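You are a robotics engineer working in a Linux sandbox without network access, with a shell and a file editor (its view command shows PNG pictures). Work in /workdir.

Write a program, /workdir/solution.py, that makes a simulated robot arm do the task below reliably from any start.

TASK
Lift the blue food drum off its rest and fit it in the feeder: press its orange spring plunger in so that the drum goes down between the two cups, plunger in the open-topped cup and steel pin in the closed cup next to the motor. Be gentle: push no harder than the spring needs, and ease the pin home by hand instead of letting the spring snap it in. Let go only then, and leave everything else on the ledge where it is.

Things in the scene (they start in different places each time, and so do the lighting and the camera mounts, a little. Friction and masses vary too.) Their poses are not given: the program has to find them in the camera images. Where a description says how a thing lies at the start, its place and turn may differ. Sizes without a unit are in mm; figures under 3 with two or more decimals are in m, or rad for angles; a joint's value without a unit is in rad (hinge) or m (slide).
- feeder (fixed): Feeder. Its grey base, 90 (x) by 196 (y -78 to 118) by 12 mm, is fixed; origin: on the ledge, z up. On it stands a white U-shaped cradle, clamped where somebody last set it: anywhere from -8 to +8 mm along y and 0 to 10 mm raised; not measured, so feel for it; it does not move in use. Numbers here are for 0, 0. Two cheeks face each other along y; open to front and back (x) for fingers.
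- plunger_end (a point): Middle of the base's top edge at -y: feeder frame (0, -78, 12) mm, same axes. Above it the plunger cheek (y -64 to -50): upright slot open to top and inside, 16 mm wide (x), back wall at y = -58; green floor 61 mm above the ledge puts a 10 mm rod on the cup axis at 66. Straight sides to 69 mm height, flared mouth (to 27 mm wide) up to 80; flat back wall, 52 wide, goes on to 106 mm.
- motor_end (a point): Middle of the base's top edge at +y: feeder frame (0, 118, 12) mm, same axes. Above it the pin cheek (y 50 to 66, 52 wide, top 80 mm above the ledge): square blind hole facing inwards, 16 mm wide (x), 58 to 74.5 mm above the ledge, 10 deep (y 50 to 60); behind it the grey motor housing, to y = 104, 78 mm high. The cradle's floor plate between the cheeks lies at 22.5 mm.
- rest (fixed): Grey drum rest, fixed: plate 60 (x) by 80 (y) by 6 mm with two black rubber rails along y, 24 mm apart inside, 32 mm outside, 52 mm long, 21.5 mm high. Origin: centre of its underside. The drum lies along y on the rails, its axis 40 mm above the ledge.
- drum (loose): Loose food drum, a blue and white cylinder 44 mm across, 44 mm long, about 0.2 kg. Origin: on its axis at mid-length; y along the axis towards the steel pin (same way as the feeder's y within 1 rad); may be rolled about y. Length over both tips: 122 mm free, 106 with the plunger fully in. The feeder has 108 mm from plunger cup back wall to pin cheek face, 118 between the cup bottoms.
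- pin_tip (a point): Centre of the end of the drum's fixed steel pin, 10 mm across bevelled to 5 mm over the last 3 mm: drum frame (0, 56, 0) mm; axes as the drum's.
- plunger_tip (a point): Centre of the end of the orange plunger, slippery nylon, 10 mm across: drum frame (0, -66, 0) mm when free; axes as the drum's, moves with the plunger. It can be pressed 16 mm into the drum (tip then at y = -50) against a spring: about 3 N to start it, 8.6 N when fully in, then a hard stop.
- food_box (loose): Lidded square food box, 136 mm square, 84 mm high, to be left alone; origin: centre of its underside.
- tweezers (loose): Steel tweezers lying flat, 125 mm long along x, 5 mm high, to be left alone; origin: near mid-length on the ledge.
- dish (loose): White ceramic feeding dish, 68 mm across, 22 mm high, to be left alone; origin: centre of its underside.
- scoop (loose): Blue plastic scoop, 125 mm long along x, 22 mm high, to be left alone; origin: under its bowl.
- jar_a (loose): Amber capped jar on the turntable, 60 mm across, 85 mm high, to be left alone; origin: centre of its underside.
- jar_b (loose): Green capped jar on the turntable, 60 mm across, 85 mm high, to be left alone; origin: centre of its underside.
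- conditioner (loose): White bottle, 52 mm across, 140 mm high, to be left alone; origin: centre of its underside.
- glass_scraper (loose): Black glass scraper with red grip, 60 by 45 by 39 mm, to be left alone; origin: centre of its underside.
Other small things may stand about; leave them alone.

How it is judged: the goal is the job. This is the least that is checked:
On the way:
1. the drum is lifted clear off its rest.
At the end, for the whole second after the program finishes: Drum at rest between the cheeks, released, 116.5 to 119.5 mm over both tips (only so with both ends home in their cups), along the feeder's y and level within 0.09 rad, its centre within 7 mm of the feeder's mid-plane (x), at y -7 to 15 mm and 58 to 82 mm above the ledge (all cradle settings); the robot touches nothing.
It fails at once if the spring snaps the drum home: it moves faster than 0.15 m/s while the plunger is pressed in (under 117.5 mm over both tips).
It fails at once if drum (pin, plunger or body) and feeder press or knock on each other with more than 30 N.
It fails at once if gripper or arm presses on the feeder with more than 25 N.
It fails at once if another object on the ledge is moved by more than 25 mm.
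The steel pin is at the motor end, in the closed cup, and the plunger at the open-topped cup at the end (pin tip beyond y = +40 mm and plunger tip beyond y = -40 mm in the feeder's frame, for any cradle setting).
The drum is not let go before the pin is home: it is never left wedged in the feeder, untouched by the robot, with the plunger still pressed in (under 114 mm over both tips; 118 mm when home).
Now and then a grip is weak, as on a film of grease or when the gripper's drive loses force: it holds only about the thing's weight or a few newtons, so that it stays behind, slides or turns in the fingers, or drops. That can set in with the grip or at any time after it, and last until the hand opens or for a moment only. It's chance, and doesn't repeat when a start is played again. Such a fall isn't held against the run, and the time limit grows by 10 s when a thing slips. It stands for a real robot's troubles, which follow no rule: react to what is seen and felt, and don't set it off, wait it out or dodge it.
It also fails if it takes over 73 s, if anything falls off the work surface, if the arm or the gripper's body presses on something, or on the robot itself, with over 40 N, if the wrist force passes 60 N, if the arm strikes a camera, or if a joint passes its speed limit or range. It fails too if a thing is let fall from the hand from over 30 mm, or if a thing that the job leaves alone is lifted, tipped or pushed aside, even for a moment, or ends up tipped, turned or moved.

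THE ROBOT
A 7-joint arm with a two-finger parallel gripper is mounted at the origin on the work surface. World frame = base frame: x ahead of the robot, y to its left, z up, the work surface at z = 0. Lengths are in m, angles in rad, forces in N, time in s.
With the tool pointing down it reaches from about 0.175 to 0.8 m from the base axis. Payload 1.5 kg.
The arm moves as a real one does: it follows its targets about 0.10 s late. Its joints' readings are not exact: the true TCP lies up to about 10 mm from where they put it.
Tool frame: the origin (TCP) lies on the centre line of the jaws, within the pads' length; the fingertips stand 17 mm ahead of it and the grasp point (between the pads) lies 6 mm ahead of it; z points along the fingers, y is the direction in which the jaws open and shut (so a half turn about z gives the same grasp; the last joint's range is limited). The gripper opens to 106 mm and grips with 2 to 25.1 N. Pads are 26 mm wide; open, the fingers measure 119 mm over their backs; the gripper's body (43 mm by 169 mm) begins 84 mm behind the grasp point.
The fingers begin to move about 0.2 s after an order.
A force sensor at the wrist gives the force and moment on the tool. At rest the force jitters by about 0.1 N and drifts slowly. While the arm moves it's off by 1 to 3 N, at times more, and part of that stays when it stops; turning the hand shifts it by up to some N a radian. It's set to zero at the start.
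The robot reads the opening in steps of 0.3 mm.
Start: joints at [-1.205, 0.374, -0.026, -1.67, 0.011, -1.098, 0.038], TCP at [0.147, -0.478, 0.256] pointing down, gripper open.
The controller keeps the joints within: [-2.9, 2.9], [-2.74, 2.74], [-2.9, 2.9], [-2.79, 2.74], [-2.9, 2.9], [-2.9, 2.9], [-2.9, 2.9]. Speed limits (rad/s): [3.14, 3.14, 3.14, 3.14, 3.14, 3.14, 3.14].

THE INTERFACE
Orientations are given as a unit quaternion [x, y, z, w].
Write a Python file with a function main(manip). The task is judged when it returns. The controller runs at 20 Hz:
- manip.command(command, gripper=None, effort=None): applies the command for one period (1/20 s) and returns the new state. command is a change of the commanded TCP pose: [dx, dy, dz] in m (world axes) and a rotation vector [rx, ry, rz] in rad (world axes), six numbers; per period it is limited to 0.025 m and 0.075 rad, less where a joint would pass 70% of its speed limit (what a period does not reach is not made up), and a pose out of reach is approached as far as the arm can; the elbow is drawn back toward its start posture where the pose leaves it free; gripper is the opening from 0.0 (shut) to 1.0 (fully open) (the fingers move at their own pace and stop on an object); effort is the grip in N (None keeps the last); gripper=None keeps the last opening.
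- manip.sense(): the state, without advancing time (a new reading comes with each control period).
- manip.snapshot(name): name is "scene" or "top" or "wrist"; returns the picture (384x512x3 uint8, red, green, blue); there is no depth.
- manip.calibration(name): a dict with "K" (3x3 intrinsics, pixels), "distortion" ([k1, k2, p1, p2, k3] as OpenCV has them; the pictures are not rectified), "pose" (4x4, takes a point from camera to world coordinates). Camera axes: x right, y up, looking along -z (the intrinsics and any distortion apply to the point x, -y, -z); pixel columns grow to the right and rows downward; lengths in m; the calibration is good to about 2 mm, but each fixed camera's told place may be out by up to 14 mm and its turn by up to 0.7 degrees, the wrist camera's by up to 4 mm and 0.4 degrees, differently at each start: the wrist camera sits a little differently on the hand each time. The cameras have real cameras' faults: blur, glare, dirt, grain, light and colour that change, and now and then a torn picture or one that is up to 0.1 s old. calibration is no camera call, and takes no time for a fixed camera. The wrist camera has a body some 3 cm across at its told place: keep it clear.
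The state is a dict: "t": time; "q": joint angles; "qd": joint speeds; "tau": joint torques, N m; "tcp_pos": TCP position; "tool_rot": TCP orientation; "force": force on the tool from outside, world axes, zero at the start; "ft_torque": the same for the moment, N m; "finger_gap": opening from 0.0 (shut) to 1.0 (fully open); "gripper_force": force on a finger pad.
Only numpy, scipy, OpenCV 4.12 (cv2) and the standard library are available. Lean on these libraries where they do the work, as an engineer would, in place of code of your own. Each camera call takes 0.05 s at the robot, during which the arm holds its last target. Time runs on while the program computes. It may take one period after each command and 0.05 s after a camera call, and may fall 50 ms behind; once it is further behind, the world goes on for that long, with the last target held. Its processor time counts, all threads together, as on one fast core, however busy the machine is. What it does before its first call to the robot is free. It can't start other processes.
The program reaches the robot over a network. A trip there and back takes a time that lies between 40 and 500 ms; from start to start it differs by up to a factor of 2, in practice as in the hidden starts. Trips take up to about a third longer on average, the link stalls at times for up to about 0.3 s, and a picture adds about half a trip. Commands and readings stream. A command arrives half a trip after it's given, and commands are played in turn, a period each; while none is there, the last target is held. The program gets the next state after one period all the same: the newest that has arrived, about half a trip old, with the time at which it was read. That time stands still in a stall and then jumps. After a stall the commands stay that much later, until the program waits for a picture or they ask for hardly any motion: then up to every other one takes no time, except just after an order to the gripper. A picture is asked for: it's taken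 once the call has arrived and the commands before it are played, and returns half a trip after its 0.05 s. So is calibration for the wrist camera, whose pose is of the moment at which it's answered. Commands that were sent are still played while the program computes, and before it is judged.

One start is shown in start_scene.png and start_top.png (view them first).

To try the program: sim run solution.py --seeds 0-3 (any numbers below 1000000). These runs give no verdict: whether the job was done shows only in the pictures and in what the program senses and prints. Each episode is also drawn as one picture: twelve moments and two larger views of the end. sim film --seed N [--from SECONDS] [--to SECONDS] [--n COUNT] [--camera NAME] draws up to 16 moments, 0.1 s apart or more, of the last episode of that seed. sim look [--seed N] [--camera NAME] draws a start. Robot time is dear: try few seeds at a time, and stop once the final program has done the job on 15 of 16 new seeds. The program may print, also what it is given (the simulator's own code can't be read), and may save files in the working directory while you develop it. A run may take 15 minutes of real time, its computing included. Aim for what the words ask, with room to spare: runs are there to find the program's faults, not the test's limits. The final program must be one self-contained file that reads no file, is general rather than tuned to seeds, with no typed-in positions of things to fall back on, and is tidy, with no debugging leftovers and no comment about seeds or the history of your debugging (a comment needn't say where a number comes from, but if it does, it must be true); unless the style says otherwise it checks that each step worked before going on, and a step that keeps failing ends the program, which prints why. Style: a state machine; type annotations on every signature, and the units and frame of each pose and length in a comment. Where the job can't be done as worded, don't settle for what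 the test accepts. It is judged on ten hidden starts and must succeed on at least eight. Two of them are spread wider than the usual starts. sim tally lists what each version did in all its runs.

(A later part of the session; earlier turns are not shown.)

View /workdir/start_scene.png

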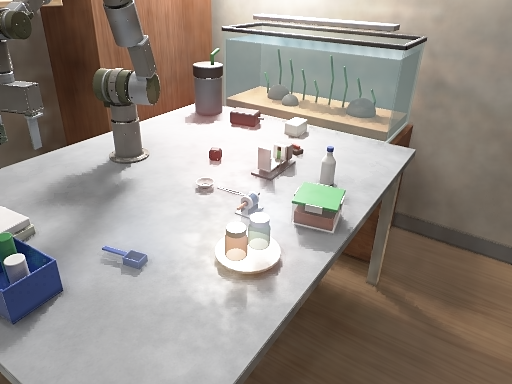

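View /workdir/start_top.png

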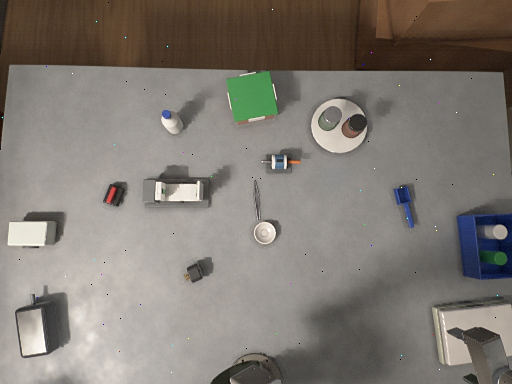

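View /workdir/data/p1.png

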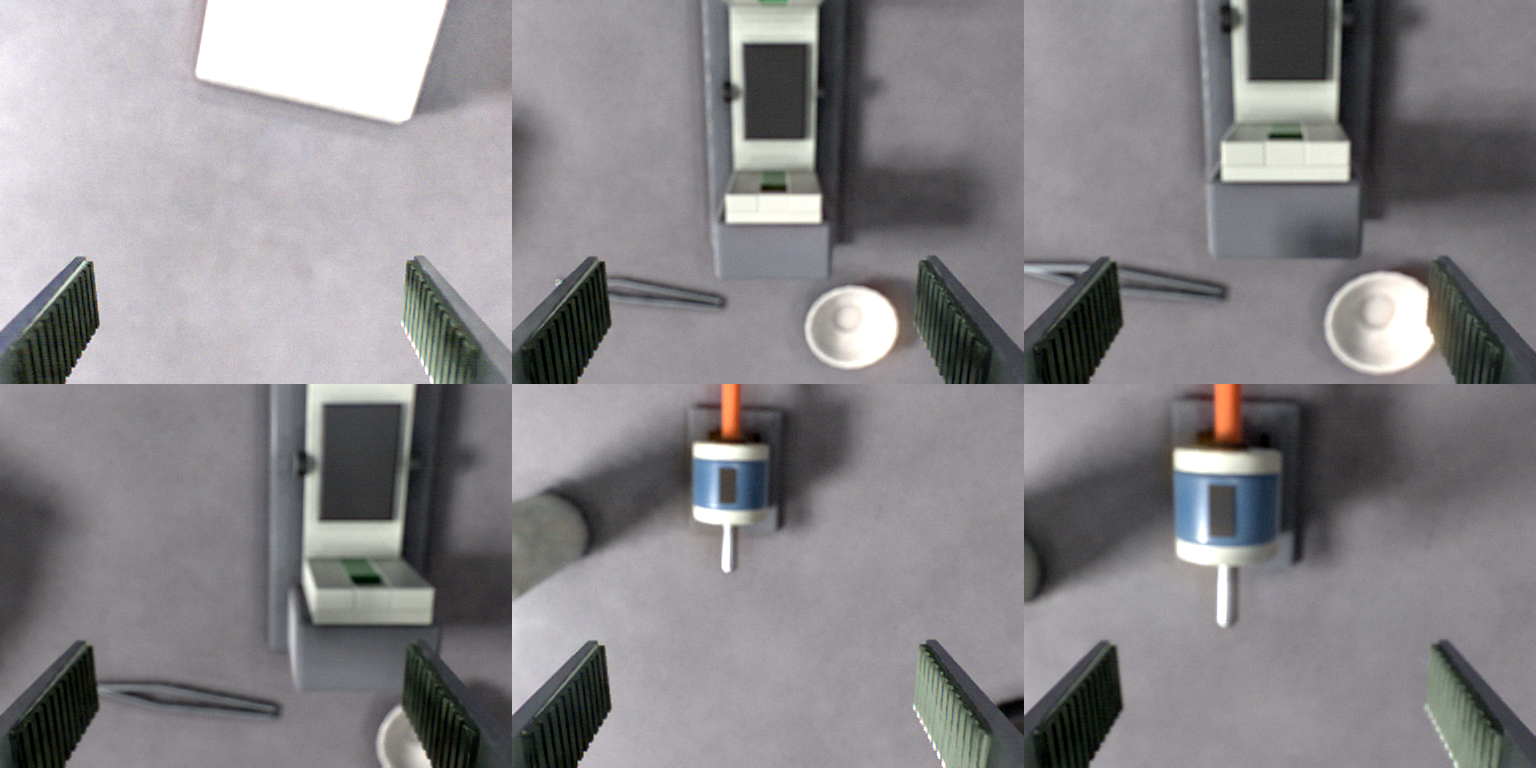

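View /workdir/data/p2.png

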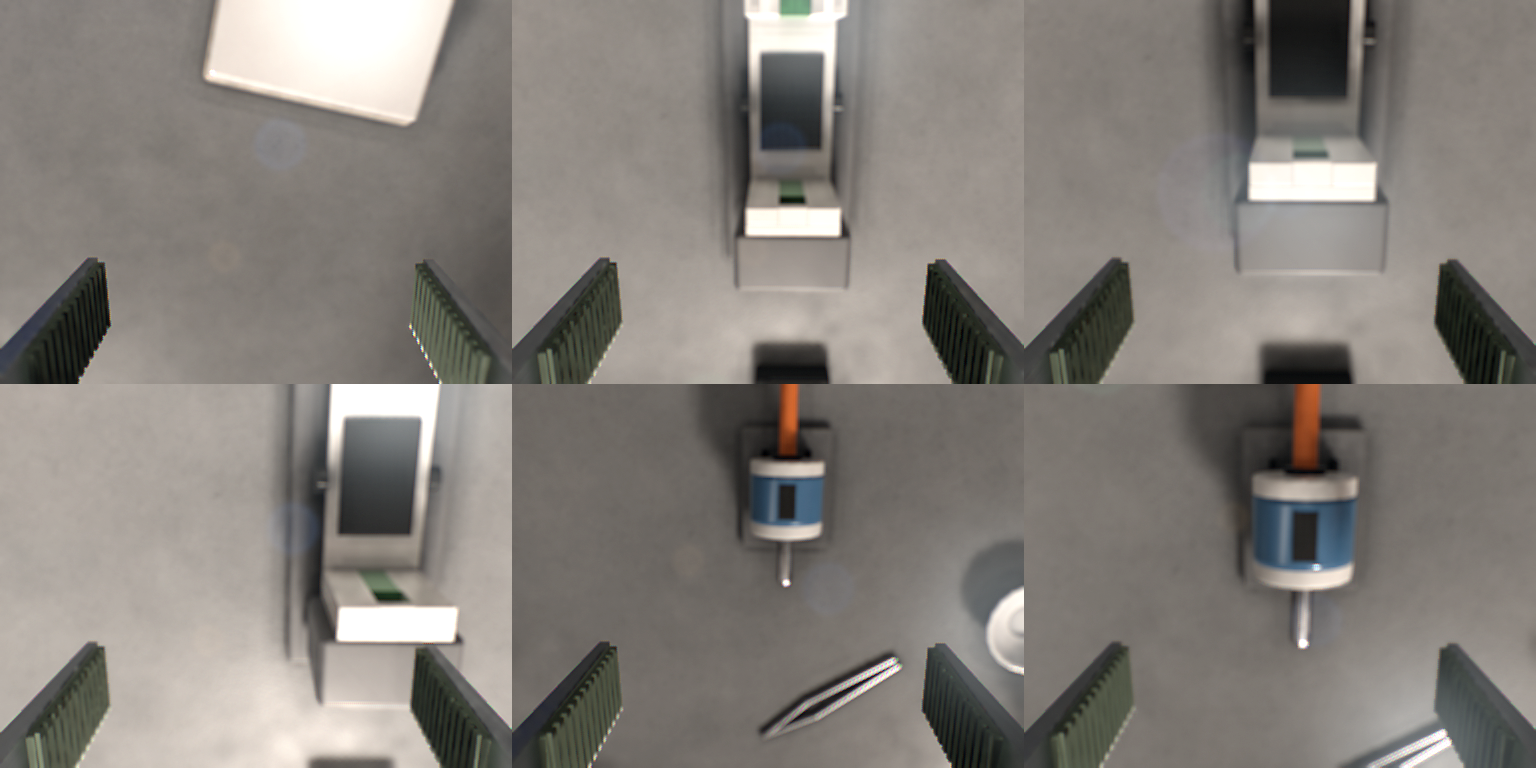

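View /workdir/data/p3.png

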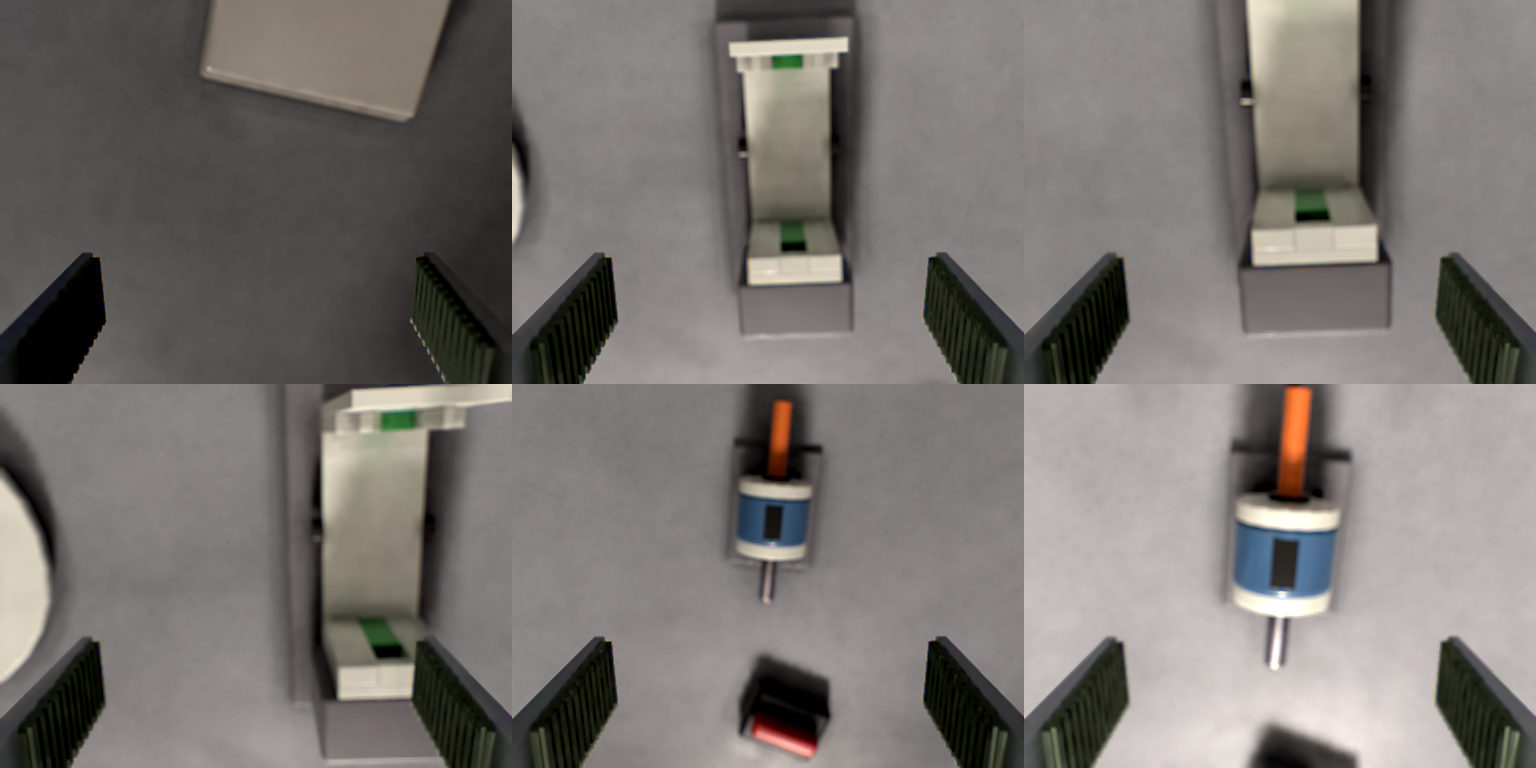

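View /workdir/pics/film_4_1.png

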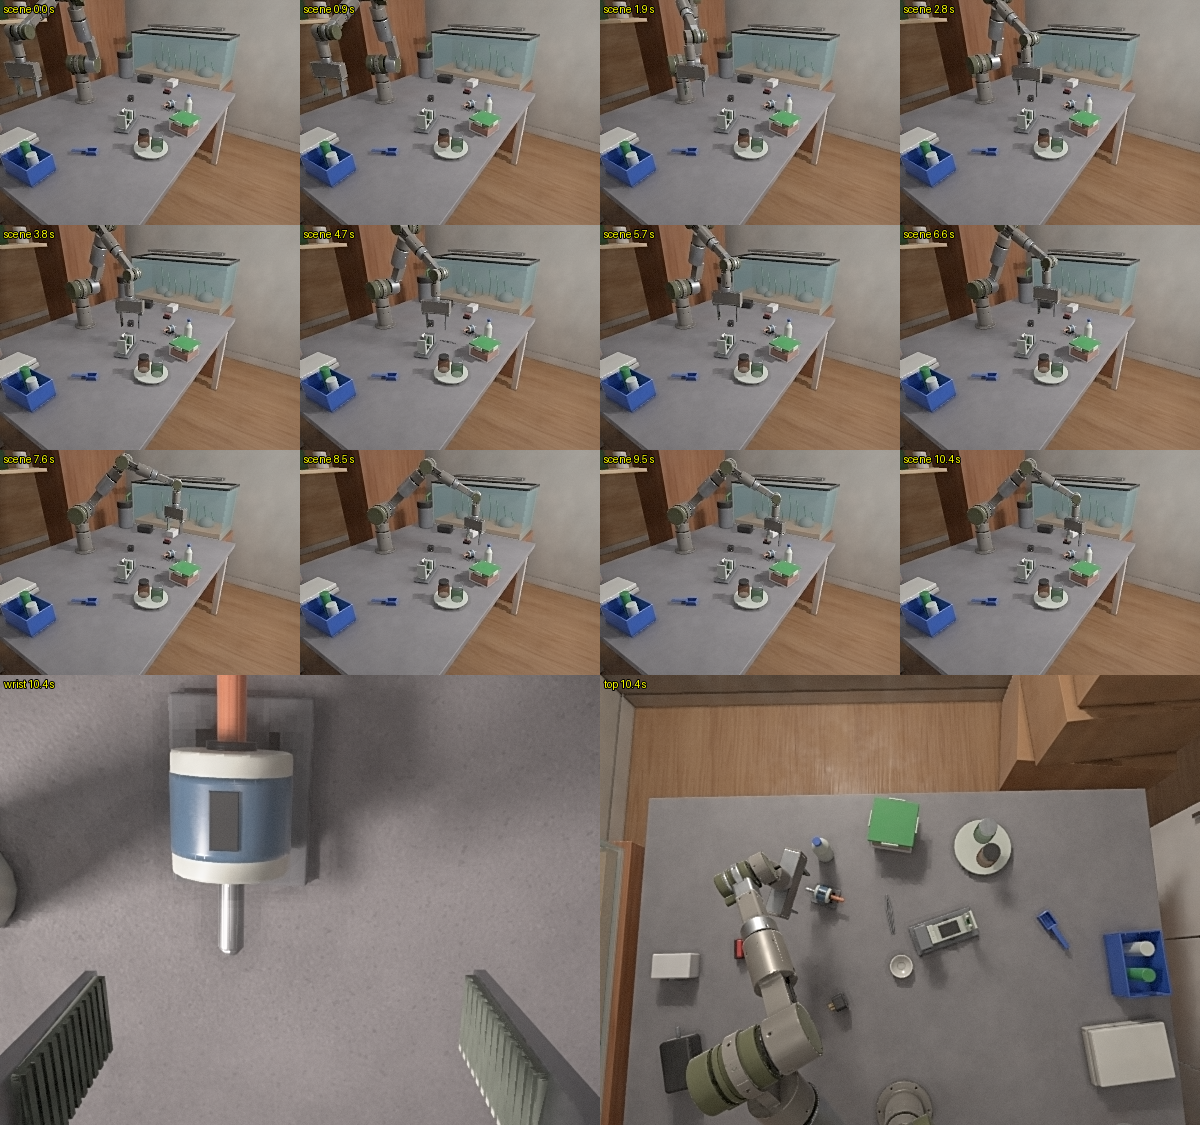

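```bash
cd /workdir; python3 -c "
import pickle,numpy as np,cv2
np.set_printoptions(precision=2,suppress=True,linewidth=150)
from scipy.spatial.transform import Rotation as R
for k in (1,2,3):
  out,log=pickle.load(open(f'data/p{k}.pkl','rb'))
  for n,im,c,s,p in out:
    if n=='wrist':
      r=R.from_quat(s['tool_rot']); print(k,r.inv().apply(c['pose'][:3,3]-s['tcp_pos'])*1e3,(r.inv()*R.from_matrix(c['pose'][:3,:3])).as_euler('xyz',degrees=True), r.apply([0,0,1])*1e3)
  print(out[2][2]['K'],out[2][2]['distortion'])
out,log=pickle.load(open(f'data/p2.pkl','rb'))
for p,s in log[60:125]: print(round(s['t'],3),p*1e3,(s['tcp_pos']-p)*1e3,s['force'])
ims=[]
for k in (1,2,3):
  out,log=pickle.load(open(f'data/p{k}.pkl','rb'))
  x,y={1:(300,200),2:(168,215),3:(356,201)}[k]; ims.append(cv2.resize(out[0][1][y-40:y+40,x-50:x+50,::-1],None,fx=5,fy=5,interpolation=cv2.INTER_CUBIC))
cv2.imwrite('m.png',np.hstack(ims))
"; sim film --seed 3 --from 2.5 --to 4.5 --n 3 --camera wrist
```

View /workdir/m.png

```text
1 [  79.53    1.49 -135.68] [163.22   0.    90.04] [    1.86     1.02 -1000.  ]
1 [  79.53    1.5  -135.7 ] [163.22   0.    90.04] [   -1.77    -1.52 -1000.  ]
1 [  79.53    1.49 -135.69] [163.22   0.    90.03] [   -2.48    -1.23 -1000.  ]
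1 [  79.53    1.49 -135.68] [163.22   0.    90.03] [   -1.71    -1.22 -1000.  ]
1 [  79.53    1.49 -135.68] [163.22   0.    90.03] [   -2.98    -0.38 -1000.  ]
1 [  79.53    1.46 -135.7 ] [163.22  -0.    90.04] [   -1.56    -0.17 -1000.  ]
[[485.28   0.   262.46]
 [  0.   485.28 194.38]
 [  0.     0.     1.  ]] [0.03 0.   0.   0.   0.  ]
2 [  79.52    1.48 -135.68] [163.22   0.    90.03] [    1.86     1.01 -1000.  ]
2 [  79.53    1.48 -135.69] [163.22   0.    90.04] [   -1.99    -0.13 -1000.  ]
2 [  79.51    1.47 -135.72] [163.22  -0.    90.03] [   -0.89     0.37 -1000.  ]
2 [  79.52    1.48 -135.68] [163.22   0.    90.03] [   -2.28     0.27 -1000.  ]
2 [  79.52    1.48 -135.68] [163.22   0.    90.04] [   -2.11     1.17 -1000.  ]
2 [  79.53    1.48 -135.69] [163.22   0.    90.04] [   -1.64     0.97 -1000.  ]
[[485.28   0.   262.46]
 [  0.   485.28 194.38]
 [  0.     0.     1.  ]] [0.03 0.   0.   0.   0.  ]
3 [  79.53    1.48 -135.69] [163.22   0.    90.03] [    1.86     1.02 -1000.  ]
3 [  79.53    1.49 -135.69] [163.22   0.    90.03] [   -2.09    -1.09 -1000.  ]
3 [  79.53    1.46 -135.71] [163.22  -0.    90.03] [   -1.4     -1.02 -1000.  ]
3 [  79.53    1.5  -135.69] [163.22   0.    90.04] [   -2.97    -0.06 -1000.  ]
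3 [  79.53    1.49 -135.69] [163.22   0.    90.04] [   -1.86    -0.78 -1000.  ]
3 [  79.53    1.49 -135.69] [163.22   0.    90.03] [   -1.64    -0.87 -1000.  ]
[[485.28   0.   262.46]
 [  0.   485.28 194.38]
 [  0.     0.     1.  ]] [0.03 0.   0.   0.   0.  ]
3.658 [471.65 252.76 202.06] [-14.28 -27.52   2.58] [-0.46 -0.72 -0.44]
3.717 [474.48 259.14 201.59] [-12.69 -23.68   2.18] [-0.34 -0.86  0.24]
3.767 [476.97 264.77 201.18] [-11.71 -21.26   1.91] [-0.78  0.4   0.02]
3.808 [479.11 269.61 200.83] [-11.18 -19.96   1.74] [-0.47  0.63  0.46]
3.867 [480.89 273.63 200.54] [ -9.59 -16.24   1.36] [-0.14 -0.39  0.53]
3.917 [482.3 276.8 200.3] [ -8.48 -13.59   1.08] [-0.18  0.18  0.3 ]
3.958 [483.32 279.1  200.14] [ -7.65 -11.65   0.88] [ 0.01 -0.13 -0.07]
4.008 [483.94 280.5  200.03] [-6.19 -8.7   0.66] [ 0.65  0.22 -0.33]
4.058 [484.15 280.98 200.  ] [-4.55 -5.76  0.43] [ 0.71 -0.28 -0.52]
4.108 [484.15 280.98 200.  ] [-3.05 -3.37  0.24] [-0.02 -0.14  0.2 ]
4.15 [484.15 280.98 200.  ] [-2.12 -2.04  0.13] [-0.34 -0.25  0.15]
4.2 [484.15 280.98 200.  ] [-1.59 -1.11  0.06] [-0.43 -0.27  0.26]
4.258 [484.15 280.98 200.  ] [-1.36 -0.88  0.1 ] [-0.14 -0.51  0.23]
4.3 [484.15 280.98 200.  ] [-1.2  -0.95  0.21] [-0.08 -0.59  0.16]
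4.358 [484.15 280.98 200.  ] [-1.02 -0.99  0.33] [-0.1  -0.54  0.18]
4.642 [484.48 282.05 198.32] [-1.35 -1.6   1.89] [ 0.02 -0.26  0.58]
4.692 [485.38 284.95 193.76] [-2.22 -4.5   6.45] [ 0.15 -0.31  0.53]
4.733 [486.7  289.23 187.04] [-3.49 -8.81 13.13] [ 0.11 -0.3   0.79]
4.733 [488.31 294.43 178.88] [ -5.1  -14.01  21.29] [ 0.11 -0.3   0.79]
4.733 [490.06 300.08 170.  ] [ -6.85 -19.66  30.17] [ 0.11 -0.3   0.79]
4.733 [491.81 305.74 161.12] [ -8.6  -25.32  39.05] [ 0.11 -0.3   0.79]
4.95 [493.42 310.94 152.96] [-10.09 -21.66  32.61] [-1.06  0.13 -1.81]
4.992 [494.74 315.22 146.24] [-10.69 -25.71  39.12] [-1.42 -0.6  -0.72]
5.042 [495.64 318.12 141.68] [ -7.74 -27.21  42.88] [-0.97 -1.66  1.7 ]
5.1 [495.97 319.19 140.  ] [ -5.36 -22.71  36.59] [ 1.21 -1.42  0.04]
5.142 [495.97 319.19 140.  ] [ -5.66 -17.84  27.99] [-0.8  -1.02 -0.26]
5.192 [495.97 319.19 140.  ] [ -5.43 -12.05  18.33] [-0.15 -0.24 -1.26]
5.25 [495.97 319.19 140.  ] [-3.99 -6.35  9.12] [ 0.37  0.35 -0.39]
5.292 [495.97 319.19 140.  ] [-3.26 -3.42  3.92] [-0.11  0.59 -1.19]
5.333 [495.97 319.19 140.  ] [-3.01 -1.53  0.38] [-0.21  0.17 -1.29]
5.4 [495.97 319.19 140.  ] [-2.18 -0.63 -1.08] [-0.65  0.13 -0.36]
5.783 [497.3  317.7  140.34] [-2.11  1.01  0.33] [-0.35 -0.31  0.35]
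5.825 [500.88 313.71 141.26] [-5.67  4.99 -0.67] [-0.15 -0.49  0.34]
5.883 [506.06 307.93 142.59] [-10.78  10.74  -2.05] [-0.32 -0.71  0.1 ]
5.917 [512.19 301.08 144.17] [-16.49  17.54  -3.5 ] [-0.93 -0.07  0.05]
5.983 [518.65 293.87 145.83] [-19.89  21.98  -4.18] [-1.06  0.79 -0.26]
6.017 [524.79 287.02 147.41] [-22.79  25.3   -4.94] [-1.1   0.79 -0.4 ]
6.075 [529.96 281.24 148.74] [-20.28  22.1   -4.5 ] [-1.18  0.04  0.79]
6.133 [533.54 277.24 149.66] [-15.58  16.18  -3.54] [-0.15 -0.92 -0.13]
6.183 [534.87 275.75 150.  ] [-10.58  10.25  -2.4 ] [-0.08 -0.05 -0.02]
6.225 [534.87 275.75 150.  ] [-6.24  5.17 -1.4 ] [ 0.37 -0.89  0.13]
6.275 [534.87 275.75 150.  ] [-2.66  0.84 -0.56] [ 0.4  -1.86 -0.2 ]
6.333 [534.87 275.75 150.  ] [-0.56 -1.57 -0.09] [ 0.66 -1.13 -0.21]
6.383 [534.87 275.75 150.  ] [-0.56 -1.47 -0.01] [-0.   -0.84 -0.29]
6.433 [534.87 275.75 150.  ] [-1.08 -0.37 -0.02] [-0.09 -0.28 -0.1 ]
6.483 [534.87 275.75 150.  ] [-1.27  0.05  0.01] [-0.42 -0.23 -0.1 ]
6.733 [533.45 275.9  151.4 ] [ 0.23 -0.21 -1.26] [-0.36 -0.49 -0.13]
6.783 [529.6 276.3 155.2] [ 4.13 -0.7  -5.05] [-0.25 -0.68 -0.27]
6.833 [523.92 276.88 160.8 ] [  9.79  -1.43 -10.64] [-0.06 -0.44 -0.  ]
6.883 [517.02 277.59 167.6 ] [ 15.95  -2.26 -17.11] [ 0.87 -0.37 -0.44]
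6.942 [509.51 278.37 175.  ] [ 19.73  -3.33 -21.58] [ 0.85 -0.28 -0.66]
6.983 [502.   279.14 182.4 ] [ 22.88  -3.8  -24.59] [ 0.74 -1.08 -0.23]
7.033 [495.11 279.85 189.2 ] [ 23.54  -3.2  -24.34] [ 0.08  0.08 -0.4 ]
7.092 [489.42 280.43 194.8 ] [ 20.98  -1.99 -20.68] [-0.05 -0.25  0.09]
7.133 [485.57 280.83 198.6 ] [ 18.77  -1.38 -17.95] [ 0.83 -0.18  0.29]
7.183 [484.15 280.98 200.  ] [ 13.25  -0.6  -11.98] [-0.43 -0.47  0.49]
7.242 [484.15 280.98 200.  ] [ 6.47  0.44 -4.61] [-0.52 -0.74  0.84]
7.283 [484.15 280.98 200.  ] [ 2.95  1.08 -0.8 ] [-1.08 -0.65  1.37]
7.333 [484.15 280.98 200.  ] [0.58 1.43 1.51] [-0.87  0.13  0.28]
7.392 [484.15 280.98 200.  ] [-0.37  0.81  1.37] [-0.45  0.08 -0.02]
7.442 [484.15 280.98 200.  ] [-0.8  -0.25  0.57] [-0.2  -0.62 -0.35]
7.492 [484.15 280.98 200.  ] [-0.74 -0.8   0.6 ] [-0.21 -0.34  0.05]
7.542 [484.2  279.92 200.  ] [-0.84  0.22  0.46] [-0.13 -0.18 -0.05]
7.583 [484.34 276.83 200.  ] [-1.5   3.17 -0.02] [-0.25 -0.31  0.05]
7.625 [484.56 271.83 200.  ] [-1.84  8.16 -0.29] [-0.33 -0.09 -0.25]
picture: /workdir/pics/part_0_3.png
```

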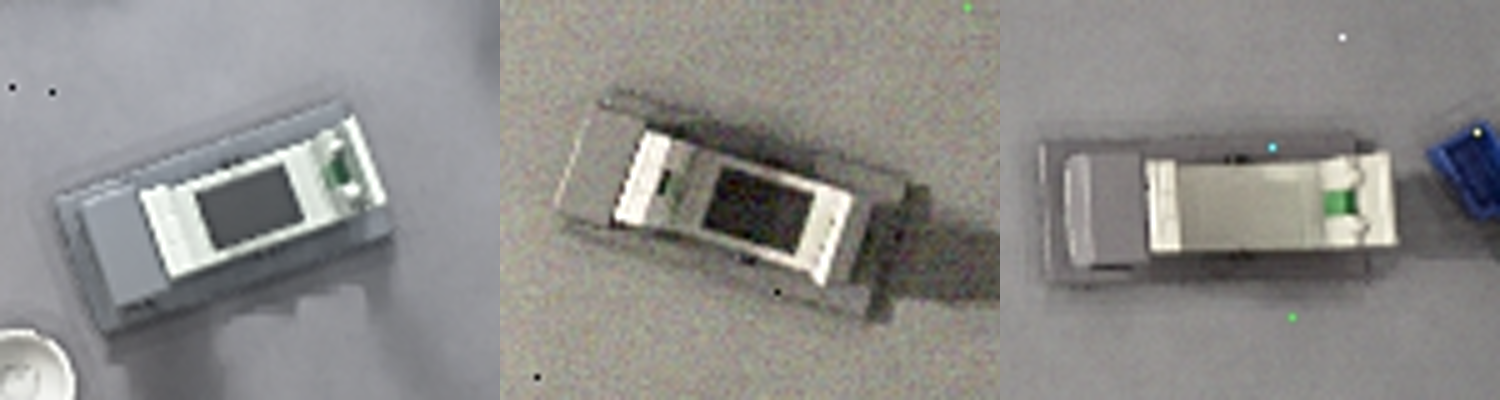

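View /workdir/pics/part_0_3.png

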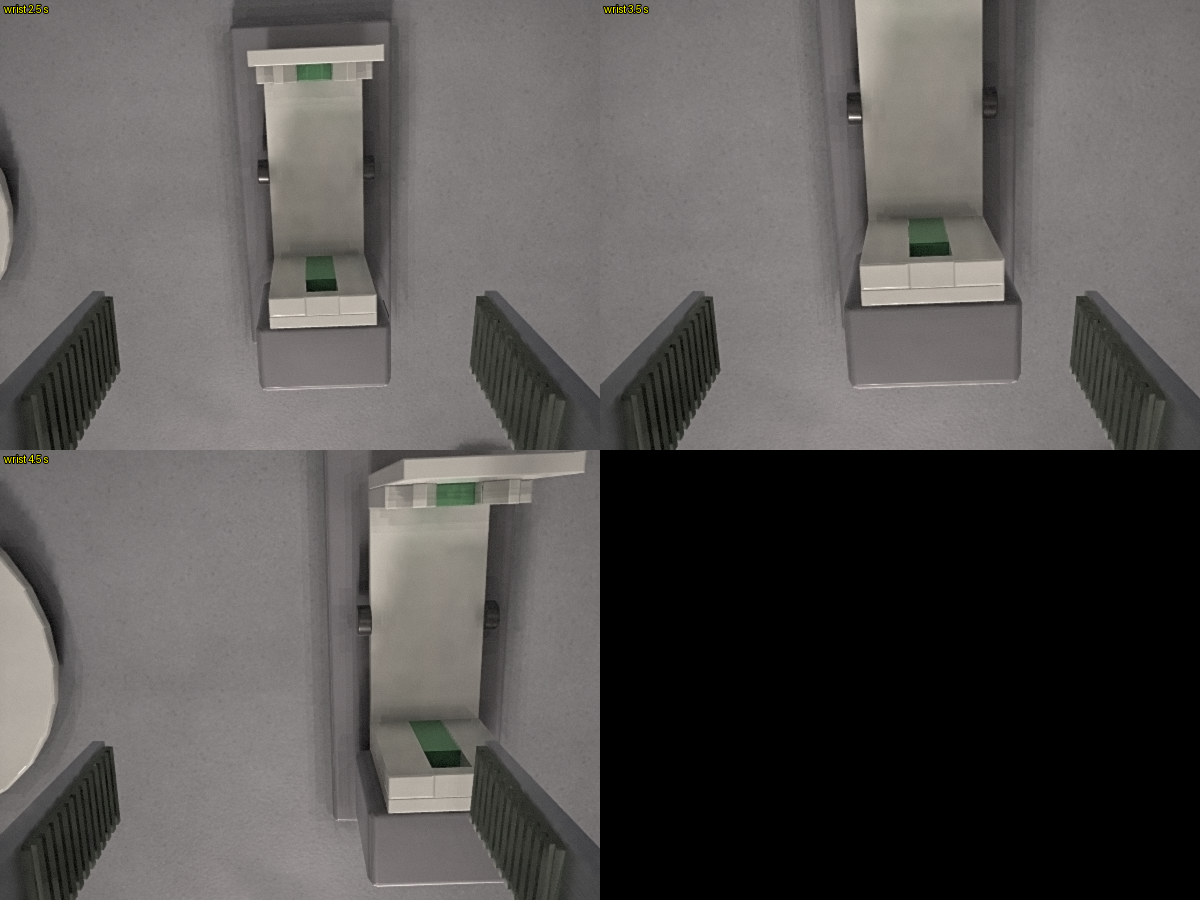

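```bash
cd /workdir; for s in $(seq 7 26); do sim look --seed $s --camera top >/dev/null; done; sim tally
cat > vis.py <<'E'
from __future__ import annotations

from dataclasses import dataclass
from typing import Callable

import cv2
import numpy as np
from scipy.optimize import least_squares
from scipy.spatial.transform import Rotation

Array = np.ndarray
MM = 1e-3

# ---------------------------------------------------------------- vision
# A pose is [x, y, z, yaw, pitch] (m, rad): an origin, a turn about the upright, then one about
# the thing's own x axis. It is in the frame of the views used: world, unless said otherwise.

WHITE, GREEN, BLUE, ORANGE = range(4)
COLOUR_MIX = np.array([[1 / 3, 1 / 3, 1 / 3], [-1, 2, -1], [-1, 0, 1], [1, -0.5, -0.5]], np.float32)


def turn_of(pose: Array) -> Array:
    """Rotation matrix from the thing's frame to the pose's frame."""
    return Rotation.from_euler("ZX", pose[3:5]).as_matrix()


def place(pose: Array, points: Array) -> Array:
    """Points (m) of the thing's frame, in the pose's frame."""
    return np.asarray(points) @ turn_of(pose).T + pose[:3]


class View:
    """A picture as four colour maps, with its camera (4x4 `pose`: camera to world, m)."""

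    def __init__(self, picture: Array, lens: dict, pose: Array) -> None:
        self.K, self.distortion = np.asarray(lens["K"]), np.asarray(lens["distortion"])
        self.eye, self.axes = pose[:3, 3], pose[:3, :3] * [1, -1, -1]
        rgb = cv2.medianBlur(picture, 3).astype(np.float32)
        grey = np.maximum(np.median(rgb[::4, ::4].reshape(-1, 3), axis=0), 1)  # mostly ledge
        self.maps = cv2.GaussianBlur(cv2.transform(rgb / grey, COLOUR_MIX), (0, 0), 0.8)

    def project(self, points: Array) -> Array:
        """Pixels of points (m). In numpy, as cv2.projectPoints is too slow for the grid searches."""
        local = (points - self.eye) @ self.axes
        flat = np.clip(local[..., :2] / local[..., 2:], -0.9, 0.9)
        r2 = flat[..., :1] ** 2 + flat[..., 1:] ** 2
        k1, k2, _, _, k3 = self.distortion
        return flat * (1 + r2 * (k1 + r2 * (k2 + r2 * k3))) * np.diag(self.K)[:2] + self.K[:2, 2]

    def locate(self, pixels: Array, height: float) -> Array:
        """Points (m) at z = `height` that are seen at `pixels`."""
        flat = cv2.undistortPoints(pixels.reshape(-1, 1, 2).astype(float), self.K, self.distortion)
        rays = cv2.convertPointsToHomogeneous(flat)[:, 0] @ self.axes.T
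        return self.eye + rays * (height - self.eye[2]) / rays[:, 2:]

    def sample(self, pixels: Array, colours: Array) -> Array:
        """Map values at `pixels` (rows x points x 2), one colour per point; NaN off the picture."""
        values = cv2.remap(self.maps, pixels.astype(np.float32), None, cv2.INTER_LINEAR,
                           borderValue=(np.nan,) * 4)
        return values[:, np.arange(len(colours)), colours]


@dataclass
class Outline:
    """Points on the borders of coloured patches, in the thing's frame (m)."""
    points: Array
    along: Array  # unit vectors along the border
    outward: Array  # unit vectors out of the patch
    colours: Array

    @staticmethod
    def join(parts: list[Outline]) -> Outline:
        return Outline(*(np.concatenate(field) for field in zip(*(vars(p).values() for p in parts))))


def border(points: Array, outward: Array, colour: int) -> Outline:
    """The outline through a row of points (m)."""
    along = np.gradient(points, axis=0)
    along /= np.linalg.norm(along, axis=1, keepdims=True)
    return Outline(points, along, np.broadcast_to(outward, points.shape), np.full(len(points), colour))


def cradle_outline(eye: Array) -> Outline:
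    """What shows of the cradle from `eye` (m). Cradle frame: the feeder's at cradle setting 0, 0."""
    def line(start: tuple, end: tuple, count: int, outward: tuple, colour: int) -> Outline:
        return border(np.linspace(start, end, count) * MM, np.array(outward, float), colour)

    parts = [line((-22, 66, 80), (22, 66, 80), 14, (0, 1, 0), WHITE)]
    if eye[1] > -0.066:
        parts.append(line((-22, -64, 106), (22, -64, 106), 14, (0, -1, 0), WHITE))
    for side in (-1, 1):
        x, out = 26 * side, (side, 0, 0)
        if side * eye[0] < 0.030:
            parts.append(line((x, 53, 80), (x, 63, 80), 6, out, WHITE))
            parts.append(line((x, -62, 106), (x, -60, 106), 2, out, WHITE))
            parts.append(line((x, -35, 22.5), (x, -13, 22.5), 4, out, WHITE))
            parts.append(line((x, 13, 22.5), (x, 35, 22.5), 4, out, WHITE))
        parts.append(line((8 * side, -56, 61), (8 * side, -52, 61), 3, out, GREEN))
        if eye[1] < 0:
            parts.append(line((8 * side, 50, 30), (8 * side, 50, 52), 4, out, GREEN))
    parts.append(line((-5, -50, 61), (5, -50, 61), 4, (0, 1, 0), GREEN))
    return Outline.join(parts)


BAND=0.015
def drum_outline(eye: Array) -> Outline:
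    """What shows of the drum's blue band and free plunger from `eye` (m, drum frame)."""
    facing = np.arctan2(eye[0], eye[2])

    def surface(radius: float, y: Array | float, angle: Array | float) -> Array:
        y, angle = np.broadcast_arrays(y, facing + angle)
        return np.stack([radius * np.sin(angle), y, radius * np.cos(angle)], axis=-1)

    parts = []
    for side in (-1, 1):
        for radius, ys, colour in ((0.022, np.linspace(-0.012, 0.012, 8), BLUE),
                                   (0.005, np.linspace(-0.062, -0.032, 10), ORANGE)):
            rim = side * np.arccos(radius / np.hypot(eye[0], eye[2]))
            parts.append(border(surface(radius, ys, rim), surface(1.0, 0.0, rim), colour))
        parts.append(border(surface(0.022, side * BAND, np.linspace(-1, 1, 12)), np.array([0, side, 0]), BLUE))
    tip_arc = np.linspace(-0.5, 0.5, 5) + (np.pi if eye[1] < -0.066 else 0)
    parts.append(border(surface(0.005, -0.066, tip_arc), np.array([0, -1, 0]), ORANGE))
    return Outline.join(parts)


Model = Callable[[Array], Outline]


def outline_in(view: View, model: Model, pose: Array) -> Outline:
    """The model's outline as `view` sees it at `pose`."""
    return model((view.eye - pose[:3]) @ turn_of(pose))


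def search(view: View, outline: Outline, origins: Array, yaws: Array, reach: float) -> tuple[Array, Array]:
    """Level poses, one per origin (m) at its best yaw, and their scores (-1 to 1), best first.

    The score is the contrast between spots `reach` (m) inside and outside the outline."""
    scores = []
    for yaw in yaws:
        turn = Rotation.from_euler("z", yaw).as_matrix()
        inside, outside = (
            view.sample(view.project(origins[:, None] + (outline.points + step * outline.outward) @ turn.T),
                        outline.colours) for step in (-reach, reach))
        scores.append(np.nan_to_num(np.tanh((inside - outside) / 0.2)).mean(axis=1))
    best, yaw = np.max(scores, axis=0), yaws[np.argmax(scores, axis=0)]
    order = np.argsort(-best)
    return np.c_[origins, yaw, np.zeros(len(yaw))][order], best[order]


def find_edges(view: View, outline: Outline, pose: Array, span: int) -> tuple[Array, Array, Array]:
    """Outline points (m, thing's frame) with an edge within `span` pixels, its pixels and normals."""
    pixels = view.project(place(pose, outline.points))
    along, outward = (view.project(place(pose, outline.points + MM * way)) - pixels
                      for way in (outline.along, outline.outward))
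    normals = along[:, ::-1] * [1, -1]
    normals *= np.sign(np.sum(normals * outward, axis=1, keepdims=True))
    normals /= np.linalg.norm(normals, axis=1, keepdims=True) + 1e-9
    steps = np.arange(-span - 2, span + 3)
    profiles = view.sample(pixels + steps[:, None, None] * normals, outline.colours)
    fall = np.nan_to_num(profiles[:-2] - profiles[2:])
    peak, index = np.argmax(fall[1:-1], axis=0) + 1, np.arange(len(pixels))
    before, top, after = (fall[peak + k, index] for k in (-1, 0, 1))
    found = (top > 0.04) & (top >= before) & (top >= after) & np.isfinite(profiles).all(axis=0)
    shift = steps[peak + 1] + 0.5 * (after - before) / np.maximum(2 * top - before - after, 1e-6)
    return outline.points[found], (pixels + shift[:, None] * normals)[found], normals[found]


def fit(views: list[View], model: Model, guess: Array, spread: Array, spans=(10,5,3)) -> tuple[Array, float]:
    """The pose that lays the model on the views' edges, and the share of its points that agree.

    `spread` (m, rad) is how far the pose is expected to lie from `guess`."""
    state = np.zeros(6)  # five pose changes in spreads; how far blur swells the patches, in pixels

    def misses(x: Array) -> Array:
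        pose = guess + x[:5] * spread
        return np.concatenate([x] + [np.sum((view.project(place(pose, points)) - pixels) * normals, axis=1) + x[5]
                                     for view, (points, pixels, normals) in zip(views, edges)])

    for span in spans:
        pose = guess + state[:5] * spread
        outlines = [outline_in(view, model, pose) for view in views]
        edges = [find_edges(view, outline, pose, span) for view, outline in zip(views, outlines)]
        state = least_squares(misses, state, loss="soft_l1", f_scale=0.7, max_nfev=8).x
    pose = guess + state[:5] * spread
    shown = sum(np.isfinite(view.sample(view.project(place(pose, o.points))[None], o.colours)).sum()
                for view, o in zip(views, outlines))
    fit.dbg=(state[5],edges,misses(state)[6:])
    return pose, float(np.sum(np.abs(misses(state)[6:]) < 1.5) / max(shown, 30))


def search_near(view: View, model: Model, guess: Array) -> Array:
    """The level pose within about 4 cm and 0.3 rad of `guess` that suits a wrist view best."""
    grid = np.mgrid[-0.04:0.041:0.004, -0.04:0.041:0.004, 0:1].reshape(3, -1).T
    poses, _ = search(view, outline_in(view, model, guess), guess[:3] + grid,
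                      guess[3] + np.linspace(-0.3, 0.3, 9), 0.003)
    return poses[0]


def distinct(poses: Array, count: int) -> list[Array]:
    """The first `count` poses that lie 6 cm apart or more."""
    kept = []
    while len(poses) and len(kept) < count:
        kept.append(poses[0])
        poses = poses[np.linalg.norm(poses[:, :2] - poses[0, :2], axis=1) > 0.06]
    return kept


def in_reach(points: Array) -> Array:
    """Those of the points (m, world) that the arm can reach with the tool pointing down."""
    radius = np.linalg.norm(points[:, :2], axis=1)
    return points[(radius > 0.2) & (radius < 0.79)]


def spot_drums(top: View, height: float) -> list[Array]:
    """Likely poses of the drum with its axis at `height` (m), best first: blue beside orange."""
    blue = top.maps[..., BLUE] > 0.15
    near_orange = cv2.dilate((top.maps[..., ORANGE] > 0.25).astype(np.uint8), np.ones((41, 41))) > 0
    pixels = np.argwhere(blue & near_orange)[:, ::-1]
    origins = in_reach(top.locate(pixels, height)) if len(pixels) else []
    if not len(origins):
        return []
    poses, scores = search(top, drum_outline(np.array([0, 0, 1.0])), origins[::1 + len(origins) // 1500],
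                           np.arange(-np.pi, np.pi, 0.1), 0.004)
    spot_drums.dbg=(poses,scores)
    return distinct(poses[scores > 0.4], 3)


def spot_cradles(top: View, drum_yaw: float) -> list[Array]:
    """Likely poses of the cradle, best first: a long white patch with some green in it."""
    light = np.clip(top.maps[..., WHITE] * 100, 0, 255).astype(np.uint8)
    bright = light > 1.08 * cv2.medianBlur(light, 51)
    bright = cv2.morphologyEx(bright.astype(np.uint8), cv2.MORPH_CLOSE, np.ones((21, 21)))
    origins = in_reach(top.locate(np.argwhere(bright[::2, ::2])[:, ::-1] * 2, 0.03)) - [0, 0, 0.025]
    poses, scores = search(top, cradle_outline(np.array([0, -0.01, 1.0])), origins,
                           drum_yaw + np.linspace(-1.1, 1.1, 19), 0.005)
    spot_cradles.dbg=(poses,scores,len(origins))
    return distinct(poses, 4)
E
cat > t_top.py <<'E'
import pickle,time,sys
from vis import *
import vis
np.set_printoptions(precision=3,suppress=True,linewidth=150)
c=pickle.load(open('data/p1.pkl','rb'))[0][0][2]
ims=[]
for k in range(1,27):
    im=cv2.imread(f'pics/look_{k}.png')[...,::-1].copy(); t=time.process_time()
    v=View(im,c,c['pose']); d=spot_drums(v,.04); t1=time.process_time()
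    f=spot_cradles(v,d[0][3]); t2=time.process_time()
    sc=lambda L,dbg:[round(float(dbg[1][np.argmax((dbg[0]==p).all(1))]),2) for p in L]
    print(k,d[0][[0,1,3]],sc(d,spot_drums.dbg),f[0][[0,1,3]],sc(f,spot_cradles.dbg),spot_cradles.dbg[2],round(t1-t,2),round(t2-t1,2))
    for p,m,col in ((d[0],drum_outline,(255,0,255)),(f[0],cradle_outline,(255,0,0))):
        for u in v.project(place(p,outline_in(v,m,p).points)): cv2.circle(im,tuple(int(round(x)) for x in u),0,col)
    ims.append(im[100:270,60:450,::-1])
ims+= [ims[0]*0]*2
cv2.imwrite('m.png',np.vstack([np.hstack(ims[i:i+4]) for i in range(0,28,4)]))
E
OMP_NUM_THREADS=1 python3 t_top.py
```

View /workdir/m.png

```text
version 1, probe.py: 1 runs, on seeds 0; peak wrist force 0 N, highest fall 0 mm, largest shift of a thing to be left alone 0 mm
version 2, probe.py: 3 runs, on seeds 1-3; peak wrist force 2 N, highest fall 0 mm, largest shift of a thing to be left alone 0 mm
The program as it stands hasn't run.
1 [ 0.614  0.245 -0.342] [0.81] [ 0.504 -0.127  0.27 ] [0.75, 0.53, 0.51, 0.44] 2365 0.11 0.64
2 [ 0.461 -0.127 -0.742] [0.91] [ 0.138 -0.493 -1.475] [0.62, 0.55, 0.53, 0.43] 3354 0.08 0.83
3 [ 0.552  0.278 -0.342] [0.82] [ 0.495 -0.285  0.025] [0.86, 0.51, 0.47, 0.47] 2661 0.06 0.69
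4 [ 0.487 -0.198 -0.142] [0.82] [ 0.522  0.157 -0.386] [0.83, 0.52, 0.44, 0.41] 3024 0.07 0.8
5 [0.558 0.275 0.058] [0.82] [ 0.596 -0.236 -0.186] [0.82, 0.5, 0.49, 0.46] 2035 0.06 0.39
6 [ 0.624 -0.165 -0.242] [0.88] [ 0.555  0.237 -0.119] [0.85, 0.48, 0.46, 0.46] 3453 0.06 0.85
7 [0.587 0.158 0.158] [0.91] [ 0.408 -0.081 -0.208] [0.87, 0.45, 0.42, 0.38] 2702 0.06 0.71
8 [ 0.586 -0.16  -0.042] [0.9] [0.563 0.305 0.081] [0.8, 0.5, 0.49, 0.46] 3667 0.06 0.96
9 [0.494 0.301 0.258] [0.68] [ 0.611 -0.1    0.258] [0.69, 0.41, 0.37, 0.37] 1891 0.07 0.4
10 [ 0.568 -0.156  0.158] [0.83] [ 0.58   0.212 -0.33 ] [0.8, 0.5, 0.49, 0.47] 2274 0.08 0.6
11 [ 0.493 -0.189 -0.242] [0.57] [ 0.697 -0.235 -0.242] [0.35, 0.35, 0.27, 0.27] 1334 0.04 0.28
12 [ 0.556  0.165 -0.442] [0.86] [ 0.412 -0.226 -0.197] [0.78, 0.52, 0.47, 0.46] 2115 0.07 0.44
13 [ 0.589  0.251 -0.842] [0.9] [ 0.571 -0.204 -0.23 ] [0.8, 0.54, 0.52, 0.51] 1981 0.07 0.4
14 [0.653 0.146 0.358] [0.85] [ 0.533 -0.239  0.236] [0.79, 0.46, 0.46, 0.45] 2817 0.09 0.78
15 [ 0.516 -0.292 -0.342] [0.9, 0.71] [ 0.444  0.64  -0.097] [0.54, 0.51, 0.49, 0.38] 1778 0.2 0.53
16 [0.426 0.198 0.058] [0.84] [ 0.556 -0.319 -0.064] [0.85, 0.46, 0.45, 0.44] 2048 0.09 0.43
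17 [ 0.411 -0.283 -0.042] [0.63] [ 0.635  0.119 -0.164] [0.86, 0.49, 0.42, 0.4] 2964 0.07 0.68
18 [0.623 0.102 0.158] [0.73] [ 0.515 -0.207 -0.33 ] [0.72, 0.4, 0.39, 0.39] 1850 0.07 0.38
19 [0.543 0.162 0.158] [0.9] [ 0.412 -0.19  -0.33 ] [0.83, 0.52, 0.47, 0.47] 2862 0.07 0.83
20 [0.524 0.152 0.558] [0.92] [ 0.491 -0.17   0.07 ] [0.71, 0.5, 0.48, 0.47] 4178 0.07 1.11
21 [ 0.604 -0.081 -0.242] [0.92] [ 0.61   0.163 -0.364] [0.78, 0.49, 0.44, 0.43] 2427 0.07 0.53
22 [0.514 0.213 0.758] [0.93] [ 0.516 -0.152  0.147] [0.85, 0.55, 0.48, 0.39] 3218 0.09 1.01
23 [ 0.632 -0.06   0.158] [0.86] [ 0.498  0.163 -0.33 ] [0.86, 0.54, 0.47, 0.4] 2946 0.05 0.82
24 [ 0.48   0.222 -0.142] [0.87] [ 0.51  -0.152 -0.019] [0.84, 0.5, 0.49, 0.46] 2527 0.08 0.64
25 [ 0.61  -0.084  0.358] [0.85] [0.594 0.    0.358] [0.51, 0.47, 0.46, 0.41] 2329 0.07 0.48
26 [ 0.531 -0.121 -0.542] [0.86] [0.472 0.126 0.07 ] [0.88, 0.54, 0.51, 0.47] 2126 0.06 0.44
```

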